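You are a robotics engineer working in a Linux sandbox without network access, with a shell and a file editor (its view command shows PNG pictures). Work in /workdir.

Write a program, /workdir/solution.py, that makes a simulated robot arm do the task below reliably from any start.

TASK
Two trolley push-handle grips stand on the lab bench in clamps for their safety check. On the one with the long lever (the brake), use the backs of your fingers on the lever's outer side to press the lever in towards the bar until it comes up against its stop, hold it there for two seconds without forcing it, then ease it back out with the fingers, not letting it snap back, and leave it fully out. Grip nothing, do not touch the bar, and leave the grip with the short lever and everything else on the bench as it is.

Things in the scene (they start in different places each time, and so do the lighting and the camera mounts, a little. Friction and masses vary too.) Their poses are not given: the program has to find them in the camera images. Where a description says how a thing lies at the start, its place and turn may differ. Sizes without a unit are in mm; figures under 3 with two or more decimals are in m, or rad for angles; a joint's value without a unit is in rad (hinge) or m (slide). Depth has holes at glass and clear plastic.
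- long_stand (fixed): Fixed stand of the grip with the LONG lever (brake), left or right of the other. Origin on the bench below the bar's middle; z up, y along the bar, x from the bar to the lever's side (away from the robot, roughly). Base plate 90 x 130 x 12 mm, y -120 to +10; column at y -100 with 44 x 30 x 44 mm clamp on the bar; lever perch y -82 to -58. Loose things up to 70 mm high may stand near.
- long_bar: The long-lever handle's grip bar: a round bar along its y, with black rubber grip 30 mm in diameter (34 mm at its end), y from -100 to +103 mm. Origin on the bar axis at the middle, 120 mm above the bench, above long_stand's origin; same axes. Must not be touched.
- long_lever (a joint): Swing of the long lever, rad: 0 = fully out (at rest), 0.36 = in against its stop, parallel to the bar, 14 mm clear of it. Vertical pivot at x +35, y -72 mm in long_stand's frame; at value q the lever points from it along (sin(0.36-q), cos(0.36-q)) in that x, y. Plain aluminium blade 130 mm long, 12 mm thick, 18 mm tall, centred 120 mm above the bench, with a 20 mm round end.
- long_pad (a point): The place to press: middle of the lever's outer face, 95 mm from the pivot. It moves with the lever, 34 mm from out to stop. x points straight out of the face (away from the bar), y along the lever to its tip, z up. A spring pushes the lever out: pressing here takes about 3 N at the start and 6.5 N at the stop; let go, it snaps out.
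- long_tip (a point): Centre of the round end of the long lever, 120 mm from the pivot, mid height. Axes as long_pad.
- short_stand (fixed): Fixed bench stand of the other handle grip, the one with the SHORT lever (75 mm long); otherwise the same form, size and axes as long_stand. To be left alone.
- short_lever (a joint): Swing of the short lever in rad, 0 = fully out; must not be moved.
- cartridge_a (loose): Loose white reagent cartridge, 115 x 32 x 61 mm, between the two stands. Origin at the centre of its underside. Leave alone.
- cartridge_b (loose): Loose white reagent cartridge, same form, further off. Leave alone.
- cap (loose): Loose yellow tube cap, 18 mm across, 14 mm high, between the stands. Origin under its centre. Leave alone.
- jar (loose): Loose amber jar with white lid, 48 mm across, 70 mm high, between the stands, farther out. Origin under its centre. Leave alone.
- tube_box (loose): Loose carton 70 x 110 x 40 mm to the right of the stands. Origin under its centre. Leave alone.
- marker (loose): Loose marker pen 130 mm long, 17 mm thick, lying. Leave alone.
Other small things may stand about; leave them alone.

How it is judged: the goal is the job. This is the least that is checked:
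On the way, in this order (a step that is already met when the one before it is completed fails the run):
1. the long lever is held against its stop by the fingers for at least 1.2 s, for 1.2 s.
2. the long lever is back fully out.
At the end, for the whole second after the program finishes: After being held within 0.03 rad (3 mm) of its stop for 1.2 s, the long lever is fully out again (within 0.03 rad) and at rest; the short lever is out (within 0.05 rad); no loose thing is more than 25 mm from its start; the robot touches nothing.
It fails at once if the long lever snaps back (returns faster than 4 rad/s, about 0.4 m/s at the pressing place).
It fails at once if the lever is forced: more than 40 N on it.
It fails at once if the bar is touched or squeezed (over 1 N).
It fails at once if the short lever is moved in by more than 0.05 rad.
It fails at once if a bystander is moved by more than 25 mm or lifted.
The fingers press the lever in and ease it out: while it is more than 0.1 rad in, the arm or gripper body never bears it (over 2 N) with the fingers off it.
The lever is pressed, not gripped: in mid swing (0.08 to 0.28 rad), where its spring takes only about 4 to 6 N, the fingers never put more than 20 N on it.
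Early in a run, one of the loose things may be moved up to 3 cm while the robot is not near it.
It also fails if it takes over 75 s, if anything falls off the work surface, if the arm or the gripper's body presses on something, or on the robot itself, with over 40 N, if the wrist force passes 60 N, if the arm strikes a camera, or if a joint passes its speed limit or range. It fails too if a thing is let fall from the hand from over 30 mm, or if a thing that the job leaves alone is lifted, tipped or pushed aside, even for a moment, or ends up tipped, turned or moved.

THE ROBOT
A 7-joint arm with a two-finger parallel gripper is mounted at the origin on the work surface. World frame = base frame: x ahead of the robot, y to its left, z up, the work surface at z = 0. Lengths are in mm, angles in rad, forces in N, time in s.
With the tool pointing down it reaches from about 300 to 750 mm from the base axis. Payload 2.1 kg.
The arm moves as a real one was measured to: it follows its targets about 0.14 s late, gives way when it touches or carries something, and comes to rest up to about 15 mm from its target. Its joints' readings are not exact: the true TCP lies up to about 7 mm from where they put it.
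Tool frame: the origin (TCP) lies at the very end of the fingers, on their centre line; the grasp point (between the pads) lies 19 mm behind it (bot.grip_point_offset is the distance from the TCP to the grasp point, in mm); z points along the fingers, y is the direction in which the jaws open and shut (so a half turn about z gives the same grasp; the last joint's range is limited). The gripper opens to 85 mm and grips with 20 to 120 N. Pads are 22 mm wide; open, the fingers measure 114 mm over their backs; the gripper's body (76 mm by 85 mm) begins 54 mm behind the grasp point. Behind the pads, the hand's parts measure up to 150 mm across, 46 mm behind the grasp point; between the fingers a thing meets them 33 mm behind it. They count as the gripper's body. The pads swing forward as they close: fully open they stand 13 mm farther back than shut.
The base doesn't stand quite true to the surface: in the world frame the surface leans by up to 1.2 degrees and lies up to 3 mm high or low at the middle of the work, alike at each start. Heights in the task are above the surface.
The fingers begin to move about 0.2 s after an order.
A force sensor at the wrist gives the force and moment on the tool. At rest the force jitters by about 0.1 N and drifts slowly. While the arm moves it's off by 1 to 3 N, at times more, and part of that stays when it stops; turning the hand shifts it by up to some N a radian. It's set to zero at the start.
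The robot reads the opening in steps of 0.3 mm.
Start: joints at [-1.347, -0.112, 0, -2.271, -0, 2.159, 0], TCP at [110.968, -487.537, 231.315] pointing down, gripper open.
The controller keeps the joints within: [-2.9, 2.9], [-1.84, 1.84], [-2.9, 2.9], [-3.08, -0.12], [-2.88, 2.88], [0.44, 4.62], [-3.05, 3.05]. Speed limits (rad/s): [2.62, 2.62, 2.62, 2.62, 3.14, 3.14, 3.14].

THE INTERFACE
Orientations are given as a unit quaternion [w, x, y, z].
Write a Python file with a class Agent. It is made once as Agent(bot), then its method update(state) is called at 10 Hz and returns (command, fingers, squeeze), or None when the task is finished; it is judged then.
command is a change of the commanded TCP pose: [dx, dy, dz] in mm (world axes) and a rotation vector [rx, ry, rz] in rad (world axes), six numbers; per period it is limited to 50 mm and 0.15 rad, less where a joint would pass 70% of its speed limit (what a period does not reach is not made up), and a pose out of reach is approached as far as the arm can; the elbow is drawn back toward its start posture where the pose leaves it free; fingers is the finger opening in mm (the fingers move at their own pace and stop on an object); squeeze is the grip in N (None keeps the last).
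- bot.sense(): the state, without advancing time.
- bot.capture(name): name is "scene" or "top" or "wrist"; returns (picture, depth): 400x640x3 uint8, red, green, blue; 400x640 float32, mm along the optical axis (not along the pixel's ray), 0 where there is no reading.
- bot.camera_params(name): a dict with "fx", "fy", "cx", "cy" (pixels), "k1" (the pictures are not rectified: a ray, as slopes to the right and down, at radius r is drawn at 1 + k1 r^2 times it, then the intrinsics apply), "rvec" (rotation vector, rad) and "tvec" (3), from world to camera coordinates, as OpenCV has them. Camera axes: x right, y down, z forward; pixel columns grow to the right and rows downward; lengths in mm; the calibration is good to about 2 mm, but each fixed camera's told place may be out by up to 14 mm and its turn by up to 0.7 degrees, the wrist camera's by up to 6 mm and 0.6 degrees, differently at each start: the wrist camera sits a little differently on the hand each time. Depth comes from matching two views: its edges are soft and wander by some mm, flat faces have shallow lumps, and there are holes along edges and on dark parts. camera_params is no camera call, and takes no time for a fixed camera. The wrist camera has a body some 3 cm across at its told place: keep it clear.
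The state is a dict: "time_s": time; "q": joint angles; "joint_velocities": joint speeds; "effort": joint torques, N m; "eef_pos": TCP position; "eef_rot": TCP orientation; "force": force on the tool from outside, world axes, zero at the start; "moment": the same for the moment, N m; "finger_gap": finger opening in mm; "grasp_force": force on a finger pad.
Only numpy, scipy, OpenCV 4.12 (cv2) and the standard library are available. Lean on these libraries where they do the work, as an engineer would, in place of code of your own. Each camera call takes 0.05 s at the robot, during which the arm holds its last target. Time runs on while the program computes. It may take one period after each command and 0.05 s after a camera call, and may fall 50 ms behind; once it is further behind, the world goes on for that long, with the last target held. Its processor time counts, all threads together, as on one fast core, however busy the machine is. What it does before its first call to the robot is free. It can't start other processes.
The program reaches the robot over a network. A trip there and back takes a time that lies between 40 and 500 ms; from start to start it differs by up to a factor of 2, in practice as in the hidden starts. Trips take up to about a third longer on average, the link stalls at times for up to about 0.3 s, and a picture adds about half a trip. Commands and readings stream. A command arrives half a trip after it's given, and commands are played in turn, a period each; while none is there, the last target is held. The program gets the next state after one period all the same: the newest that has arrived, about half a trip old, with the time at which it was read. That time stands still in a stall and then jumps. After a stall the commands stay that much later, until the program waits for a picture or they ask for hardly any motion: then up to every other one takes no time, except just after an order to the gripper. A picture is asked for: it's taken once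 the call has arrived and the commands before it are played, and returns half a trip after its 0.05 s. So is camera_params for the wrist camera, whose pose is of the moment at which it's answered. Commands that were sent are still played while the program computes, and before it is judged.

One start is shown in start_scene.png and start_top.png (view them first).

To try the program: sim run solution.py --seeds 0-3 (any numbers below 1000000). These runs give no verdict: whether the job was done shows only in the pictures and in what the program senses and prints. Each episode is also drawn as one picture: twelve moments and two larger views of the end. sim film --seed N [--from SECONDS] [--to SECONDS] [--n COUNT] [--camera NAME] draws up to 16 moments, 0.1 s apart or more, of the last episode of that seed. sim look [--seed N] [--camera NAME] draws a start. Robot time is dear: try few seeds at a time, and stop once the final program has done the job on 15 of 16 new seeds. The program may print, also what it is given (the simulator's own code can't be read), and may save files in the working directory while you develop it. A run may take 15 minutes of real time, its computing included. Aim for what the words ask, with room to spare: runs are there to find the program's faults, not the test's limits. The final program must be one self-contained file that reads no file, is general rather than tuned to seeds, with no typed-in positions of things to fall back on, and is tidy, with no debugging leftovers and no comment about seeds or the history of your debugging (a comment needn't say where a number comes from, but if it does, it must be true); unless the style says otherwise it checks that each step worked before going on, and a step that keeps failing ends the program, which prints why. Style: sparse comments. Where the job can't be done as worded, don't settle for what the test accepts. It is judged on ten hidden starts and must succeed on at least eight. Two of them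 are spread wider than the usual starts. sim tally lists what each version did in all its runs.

View /workdir/start_scene.png

View /workdir/start_top.png

```bash
cd /workdir; ls -la; sim --help; sim run --help; sim look --help; sim film --help; nproc; python3 -c "import cv2,scipy,numpy;print(cv2.__version__,scipy.__version__,numpy.__version__)"
```

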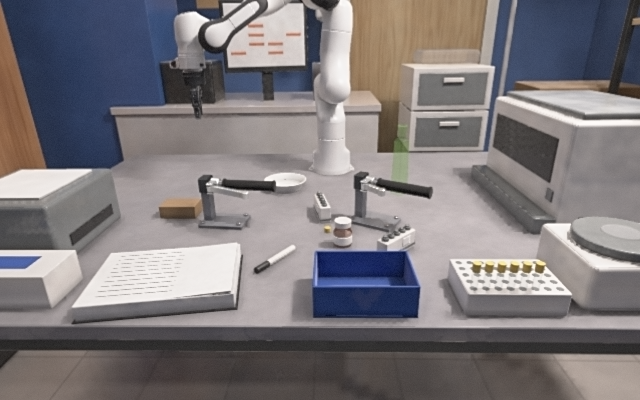

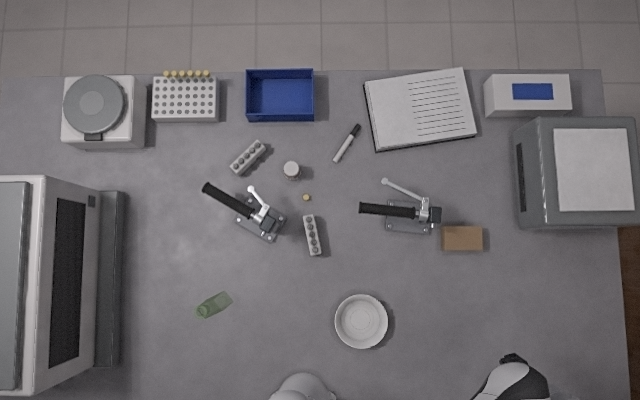

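```text
total 640
drwxr-xr-x  3 agent agent   4096 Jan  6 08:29 .
drwxr-xr-x 23 root  root    4096 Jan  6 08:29 ..
drwxr-xr-x  2 agent agent   4096 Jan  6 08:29 pics
-rw-r--r--  1 agent agent 329844 Jan  1  1970 start_scene.png
-rw-r--r--  1 agent agent 308310 Jan  1  1970 start_top.png
usage: sim [-h] {run,look,film,tally} ...

positional arguments:
  {run,look,film,tally}

options:
  -h, --help            show this help message and exit
usage: sim run [-h] [--seeds SEEDS] [--film] program

positional arguments:
  program

options:
  -h, --help     show this help message and exit
  --seeds SEEDS
  --film
usage: sim look [-h] [--seed SEED] [--camera CAMERA]

options:
  -h, --help       show this help message and exit
  --seed SEED
  --camera CAMERA
usage: sim film [-h] [--seed SEED] [--from START] [--to STOP] [--n N]
                [--camera CAMERA]

options:
  -h, --help       show this help message and exit
  --seed SEED
  --from START
  --to STOP
  --n N
  --camera CAMERA
4
4.12.0 1.16.1 2.3.5
```

```bash
cd /workdir; for s in 1 2 3 4 5 6; do sim look --seed $s --camera top; done; sim look --seed 1 --camera wrist; ls pics; sim tally
```

```text
picture: /workdir/pics/look_1.png
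picture: /workdir/pics/look_2.png
picture: /workdir/pics/look_3.png
picture: /workdir/pics/look_4.png
picture: /workdir/pics/look_5.png
picture: /workdir/pics/look_6.png
picture: /workdir/pics/look_7.png
look_1.png
look_2.png
look_3.png
look_4.png
look_5.png
look_6.png
look_7.png
no runs yet
```

```bash
cd /workdir; python3 -c "
import cv2,numpy as np
I=[cv2.imread(f'pics/look_{i}.png') for i in range(1,7)]
print(I[0].shape)
cv2.imwrite('m.png',np.vstack([np.hstack(I[i:i+2]) for i in (0,2,4)]))"
```

View /workdir/m.png

View /workdir/pics/look_7.png

```text
(400, 640, 3)
```

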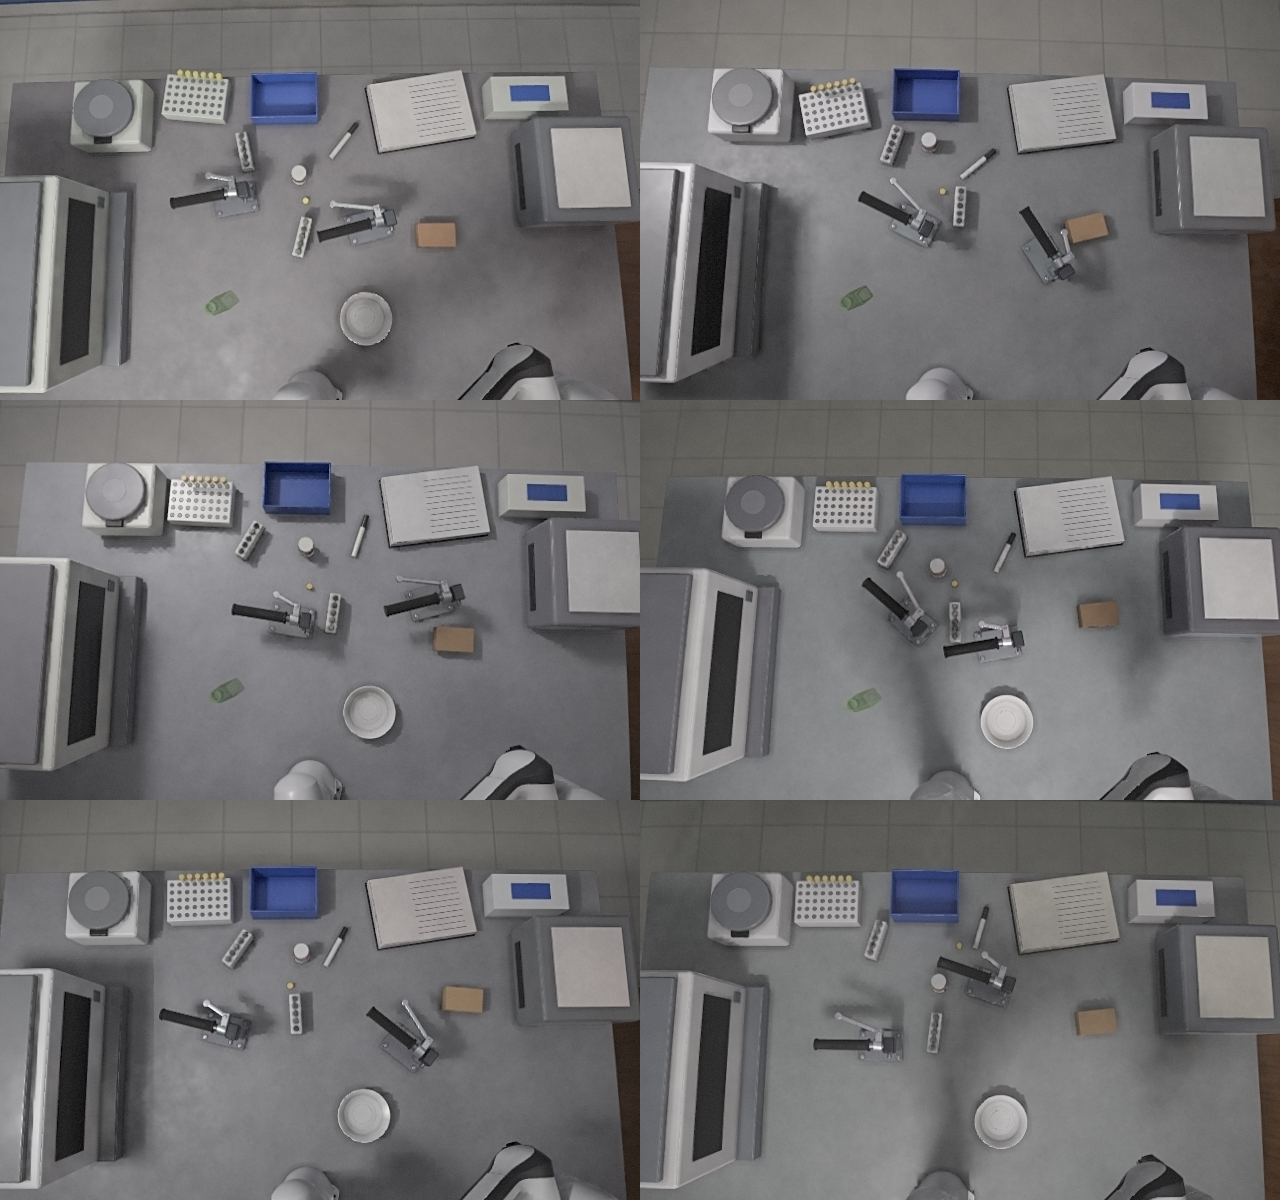

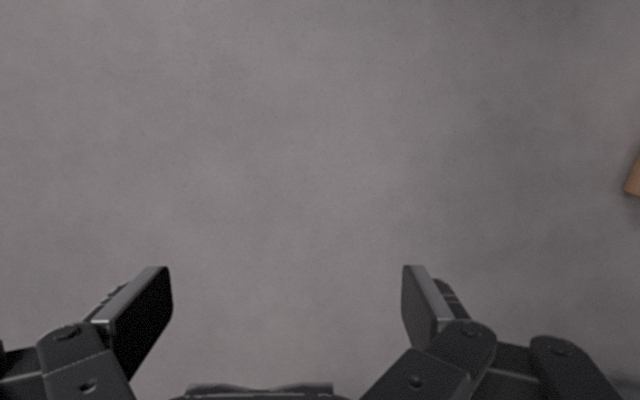

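```bash
cd /workdir; mkdir -p data; cat > grab.py <<'E'
import pickle,os,numpy as np
class Agent:
    def __init__(s,bot): s.bot=bot
    def update(s,st):
        d={'st':st}
        for n in ('top','scene','wrist'):
            d[n]=(*s.bot.capture(n),s.bot.camera_params(n))
            print(n,d[n][2],s.bot.sense()['time_s'])
        print(st,s.bot.grip_point_offset)
        pickle.dump(d,open(f'/workdir/data/g{len(os.listdir("/workdir/data"))}.pk','wb'))
        return None
E
sim run grab.py --seeds 1-6; ls data
```

```text
seed 1: ran (2.36 s)
  peaks (forces smoothed over 0.04 s; joint_speed as a share of its limit): {'wrist_N': 0.04, 'joint_speed': 0.0}
  printed:
    top {'fx': 414.73867612181044, 'fy': 414.73867612181044, 'cx': 319.6464863124808, 'cy': 204.06336405331606, 'k1': -0.03438450479248141, 'rvec': array([ 2.12399587, -2.16703564,  0.14923029]), 'tvec': array([ -11.80457671,  539.69893105, 1182.03461076])} 0.2167
    scene {'fx': 402.437650940397, 'fy': 402.437650940397, 'cx': 316.67115357954884, 'cy': 200.34363286370842, 'k1': 0.007572330779349994, 'rvec': array([ 1.4804845 ,  1.48311882, -0.99417988]), 'tvec': array([  22.80854172, -123.45675206, 1653.92447323])} 0.5083
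    wrist {'fx': 381.49492633031053, 'fy': 381.49492633031053, 'cx': 322.1042728285329, 'cy': 197.30613847189247, 'k1': 0.024872668903607436, 'rvec': array([-2.85228532, -0.32017718, -0.04224532]), 'tvec': array([  -9.76789147, -516.82051252,  244.85174126])} 0.975
    {'time_s': 0.0, 'q': array([-1.34699840e+00, -1.12253975e-01,  3.51510351e-05, -2.27107605e+00,
            2.24190941e-06,  2.15905092e+00, -3.67980095e-06]), 'joint_velocities': array([-0.00249708, -0.0006482 ,  0.00331491,  0.00180668,  0.00173795,
            0.00229245,  0.00231538]), 'effort': array([-2.30458641e-01, -2.66553354e+01, -2.97671551e-01,  2.28735177e+01,
            6.96536137e-01,  2.40651847e+00,  2.15590982e-02]), 'eef_pos': array([ 110.9651346 , -487.44291745,  231.50361802]), 'eef_rot': array([ 7.21740305e-05,  7.81655566e-01, -6.23710320e-01,  8.87891465e-05]), 'force': array([0., 0., 0.]), 'moment': array([ 0.00229448, -0.00524967,  0.00155317]), 'grasp_force': 0.0, 'finger_gap': 85.37400000000001} 18.700000000000003
seed 2: ran (2.02 s)
  peaks (forces smoothed over 0.04 s; joint_speed as a share of its limit): {'wrist_N': 0.04, 'joint_speed': 0.0}
  printed:
    top {'fx': 414.73867612181044, 'fy': 414.73867612181044, 'cx': 319.6464863124808, 'cy': 204.06336405331606, 'k1': -0.03438450479248141, 'rvec': array([ 2.17687454, -2.14445877,  0.1825631 ]), 'tvec': array([ -53.16298632,  557.2292022 , 1193.52997801])} 0.1583
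    scene {'fx': 402.437650940397, 'fy': 402.437650940397, 'cx': 316.67115357954884, 'cy': 200.34363286370842, 'k1': 0.007572330779349994, 'rvec': array([ 1.49155527,  1.51718053, -1.02907487]), 'tvec': array([  60.27456987, -134.42844166, 1668.97889532])} 0.3667
    wrist {'fx': 381.49492633031053, 'fy': 381.49492633031053, 'cx': 322.1042728285329, 'cy': 197.30613847189247, 'k1': 0.024872668903607436, 'rvec': array([-2.85228517, -0.32017742, -0.04224504]), 'tvec': array([  -9.77475223, -516.81366383,  244.85013527])} 0.675
    {'time_s': 0.0, 'q': array([-1.34698726e+00, -1.12253691e-01,  4.04744668e-05, -2.27106859e+00,
           -6.76326843e-06,  2.15905756e+00,  1.83632450e-06]), 'joint_velocities': array([ 0.00186825,  0.00053091,  0.00189517, -0.0029044 ,  0.00137314,
            0.00078454,  0.00140186]), 'effort': array([ -0.23827708, -26.70241504,  -0.37433054,  22.81190161,
             0.66489826,   2.39030007,  -0.03311753]), 'eef_pos': array([ 110.97257617, -487.44635605,  231.50744623]), 'eef_rot': array([ 7.96452961e-05,  7.81660527e-01, -6.23704101e-01,  9.16704102e-05]), 'force': array([0., 0., 0.]), 'moment': array([ 0.00057786,  0.00301472, -0.00164193]), 'grasp_force': 0.0, 'finger_gap': 85.37400000000001} 18.700000000000003
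seed 3: ran (2.07 s)
  peaks (forces smoothed over 0.04 s; joint_speed as a share of its limit): {'wrist_N': 0.04, 'joint_speed': 0.0}
  printed:
    top {'fx': 414.73867612181044, 'fy': 414.73867612181044, 'cx': 319.6464863124808, 'cy': 204.06336405331606, 'k1': -0.03438450479248141, 'rvec': array([ 2.19121289, -2.13997166,  0.11568231]), 'tvec': array([ -38.60072273,  528.37760937, 1210.67027454])} 0.1583
    scene {'fx': 402.437650940397, 'fy': 402.437650940397, 'cx': 316.67115357954884, 'cy': 200.34363286370842, 'k1': 0.007572330779349994, 'rvec': array([ 1.49439627,  1.515621  , -1.01619205]), 'tvec': array([  58.6984787 , -140.30132466, 1670.95273931])} 0.3833
    wrist {'fx': 381.49492633031053, 'fy': 381.49492633031053, 'cx': 322.1042728285329, 'cy': 197.30613847189247, 'k1': 0.024872668903607436, 'rvec': array([-2.85228531, -0.32017722, -0.04224521]), 'tvec': array([  -9.76611223, -516.81968365,  244.85316812])} 0.7167
    {'time_s': 0.0, 'q': array([-1.34699529e+00, -1.12255181e-01,  3.22074481e-05, -2.27106953e+00,
            1.33818738e-05,  2.15904655e+00,  4.44629822e-06]), 'joint_velocities': array([ 3.25645457e-04,  1.11416828e-03, -4.59069562e-04, -2.21631858e-03,
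           -5.86295456e-05, -1.74889677e-03,  1.01647327e-03]), 'effort': array([ -0.18620298, -26.68051186,  -0.34755189,  22.76505964,
             0.66356478,   2.42007086,   0.03226382]), 'eef_pos': array([ 110.96763333, -487.44406306,  231.50679547]), 'eef_rot': array([ 6.94738379e-05,  7.81651162e-01, -6.23715838e-01,  9.31001353e-05]), 'force': array([0., 0., 0.]), 'moment': array([-0.00152708, -0.00212291, -0.00324631]), 'grasp_force': 0.0, 'finger_gap': 85.37400000000001} 18.700000000000003
seed 4: ran (2.0 s)
  peaks (forces smoothed over 0.04 s; joint_speed as a share of its limit): {'wrist_N': 0.04, 'joint_speed': 0.0}
  printed:
    top {'fx': 414.73867612181044, 'fy': 414.73867612181044, 'cx': 319.6464863124808, 'cy': 204.06336405331606, 'k1': -0.03438450479248141, 'rvec': array([ 2.14696679, -2.13431538,  0.14209675]), 'tvec': array([ -27.66283387,  544.2205555 , 1180.89247489])} 0.15
    scene {'fx': 402.437650940397, 'fy': 402.437650940397, 'cx': 316.67115357954884, 'cy': 200.34363286370842, 'k1': 0.007572330779349994, 'rvec': array([ 1.47835053,  1.49268832, -1.0302291 ]), 'tvec': array([  29.48616271,  -88.1660128 , 1674.07283374])} 0.35
    wrist {'fx': 381.49492633031053, 'fy': 381.49492633031053, 'cx': 322.1042728285329, 'cy': 197.30613847189247, 'k1': 0.024872668903607436, 'rvec': array([-2.85228523, -0.32017728, -0.04224516]), 'tvec': array([  -9.76774289, -516.82216925,  244.85102162])} 0.65
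    {'time_s': 0.0, 'q': array([-1.34699645e+00, -1.12253626e-01,  3.81371831e-05, -2.27106289e+00,
            3.96848805e-06,  2.15904599e+00, -1.35152607e-05]), 'joint_velocities': array([-8.28423221e-04, -1.83413568e-03, -1.23259987e-03, -5.29400624e-05,
            1.07480341e-03, -5.42744296e-04,  1.00881091e-03]), 'effort': array([ -0.21987028, -26.74392538,  -0.36629541,  22.82130785,
             0.6402317 ,   2.4578241 ,  -0.04554285]), 'eef_pos': array([ 110.9687359 , -487.44637907,  231.50897736]), 'eef_rot': array([ 7.42038775e-05,  7.81659867e-01, -6.23704928e-01,  9.22159569e-05]), 'force': array([0., 0., 0.]), 'moment': array([ 0.00602974, -0.00433081,  0.00647525]), 'grasp_force': 0.0, 'finger_gap': 85.37400000000001} 18.700000000000003
seed 5: ran (1.97 s)
  peaks (forces smoothed over 0.04 s; joint_speed as a share of its limit): {'wrist_N': 0.04, 'joint_speed': 0.0}
  printed:
    top {'fx': 414.73867612181044, 'fy': 414.73867612181044, 'cx': 319.6464863124808, 'cy': 204.06336405331606, 'k1': -0.03438450479248141, 'rvec': array([ 2.14201602, -2.18602258,  0.164882  ]), 'tvec': array([ -33.44397101,  537.85335199, 1176.25244183])} 0.15
    scene {'fx': 402.437650940397, 'fy': 402.437650940397, 'cx': 316.67115357954884, 'cy': 200.34363286370842, 'k1': 0.007572330779349994, 'rvec': array([ 1.46020861,  1.51588645, -1.00668337]), 'tvec': array([  59.47384066, -104.41821179, 1666.46965157])} 0.3333
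    wrist {'fx': 381.49492633031053, 'fy': 381.49492633031053, 'cx': 322.1042728285329, 'cy': 197.30613847189247, 'k1': 0.024872668903607436, 'rvec': array([-2.85228532, -0.32017713, -0.04224511]), 'tvec': array([  -9.77143854, -516.81389063,  244.85221619])} 0.625
    {'time_s': 0.0, 'q': array([-1.34699466e+00, -1.12262403e-01,  3.59849842e-05, -2.27108215e+00,
            5.54083601e-06,  2.15903559e+00, -1.60221796e-05]), 'joint_velocities': array([-0.00142349, -0.00314142,  0.0010228 , -0.00079599,  0.00124401,
           -0.00367803, -0.00070461]), 'effort': array([ -0.19847679, -26.75638318,  -0.31928607,  22.74145053,
             0.63097606,   2.37756195,   0.04329341]), 'eef_pos': array([ 110.96660526, -487.43639752,  231.5037182 ]), 'eef_rot': array([ 6.70861774e-05,  7.81660268e-01, -6.23704428e-01,  8.45373589e-05]), 'force': array([0., 0., 0.]), 'moment': array([-0.00050958,  0.00136399,  0.00218649]), 'grasp_force': 0.0, 'finger_gap': 85.37400000000001} 18.700000000000003
seed 6: ran (2.03 s)
  peaks (forces smoothed over 0.04 s; joint_speed as a share of its limit): {'wrist_N': 0.04, 'joint_speed': 0.0}
  printed:
    top {'fx': 414.73867612181044, 'fy': 414.73867612181044, 'cx': 319.6464863124808, 'cy': 204.06336405331606, 'k1': -0.03438450479248141, 'rvec': array([ 2.18183086, -2.14635038,  0.14076013]), 'tvec': array([ -60.23627194,  548.77111873, 1187.38641766])} 0.1583
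    scene {'fx': 402.437650940397, 'fy': 402.437650940397, 'cx': 316.67115357954884, 'cy': 200.34363286370842, 'k1': 0.007572330779349994, 'rvec': array([ 1.49094479,  1.51088144, -0.99857148]), 'tvec': array([  33.94606135, -123.38612859, 1662.27158675])} 0.3667
    wrist {'fx': 381.49492633031053, 'fy': 381.49492633031053, 'cx': 322.1042728285329, 'cy': 197.30613847189247, 'k1': 0.024872668903607436, 'rvec': array([-2.85228518, -0.32017743, -0.04224499]), 'tvec': array([  -9.76690536, -516.82100543,  244.8519914 ])} 0.6833
    {'time_s': 0.0, 'q': array([-1.34700742e+00, -1.12263762e-01,  3.56860238e-05, -2.27107308e+00,
           -9.51397097e-06,  2.15905613e+00, -1.70126005e-06]), 'joint_velocities': array([ 0.00022085, -0.00206549, -0.00081893,  0.00016565,  0.00054286,
           -0.0007233 ,  0.00128868]), 'effort': array([-1.76372721e-01, -2.66579933e+01, -3.20140233e-01,  2.28216623e+01,
            6.08311714e-01,  2.41659134e+00, -1.42515276e-02]), 'eef_pos': array([ 110.95970201, -487.44796771,  231.51031881]), 'eef_rot': array([ 8.16259282e-05,  7.81654334e-01, -6.23711862e-01,  9.27449224e-05]), 'force': array([0., 0., 0.]), 'moment': array([0.00265275, 0.00096536, 0.00123036]), 'grasp_force': 0.0, 'finger_gap': 85.37400000000001} 18.700000000000003
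6 run
g0.pk
g1.pk
g2.pk
g3.pk
g4.pk
g5.pk
```

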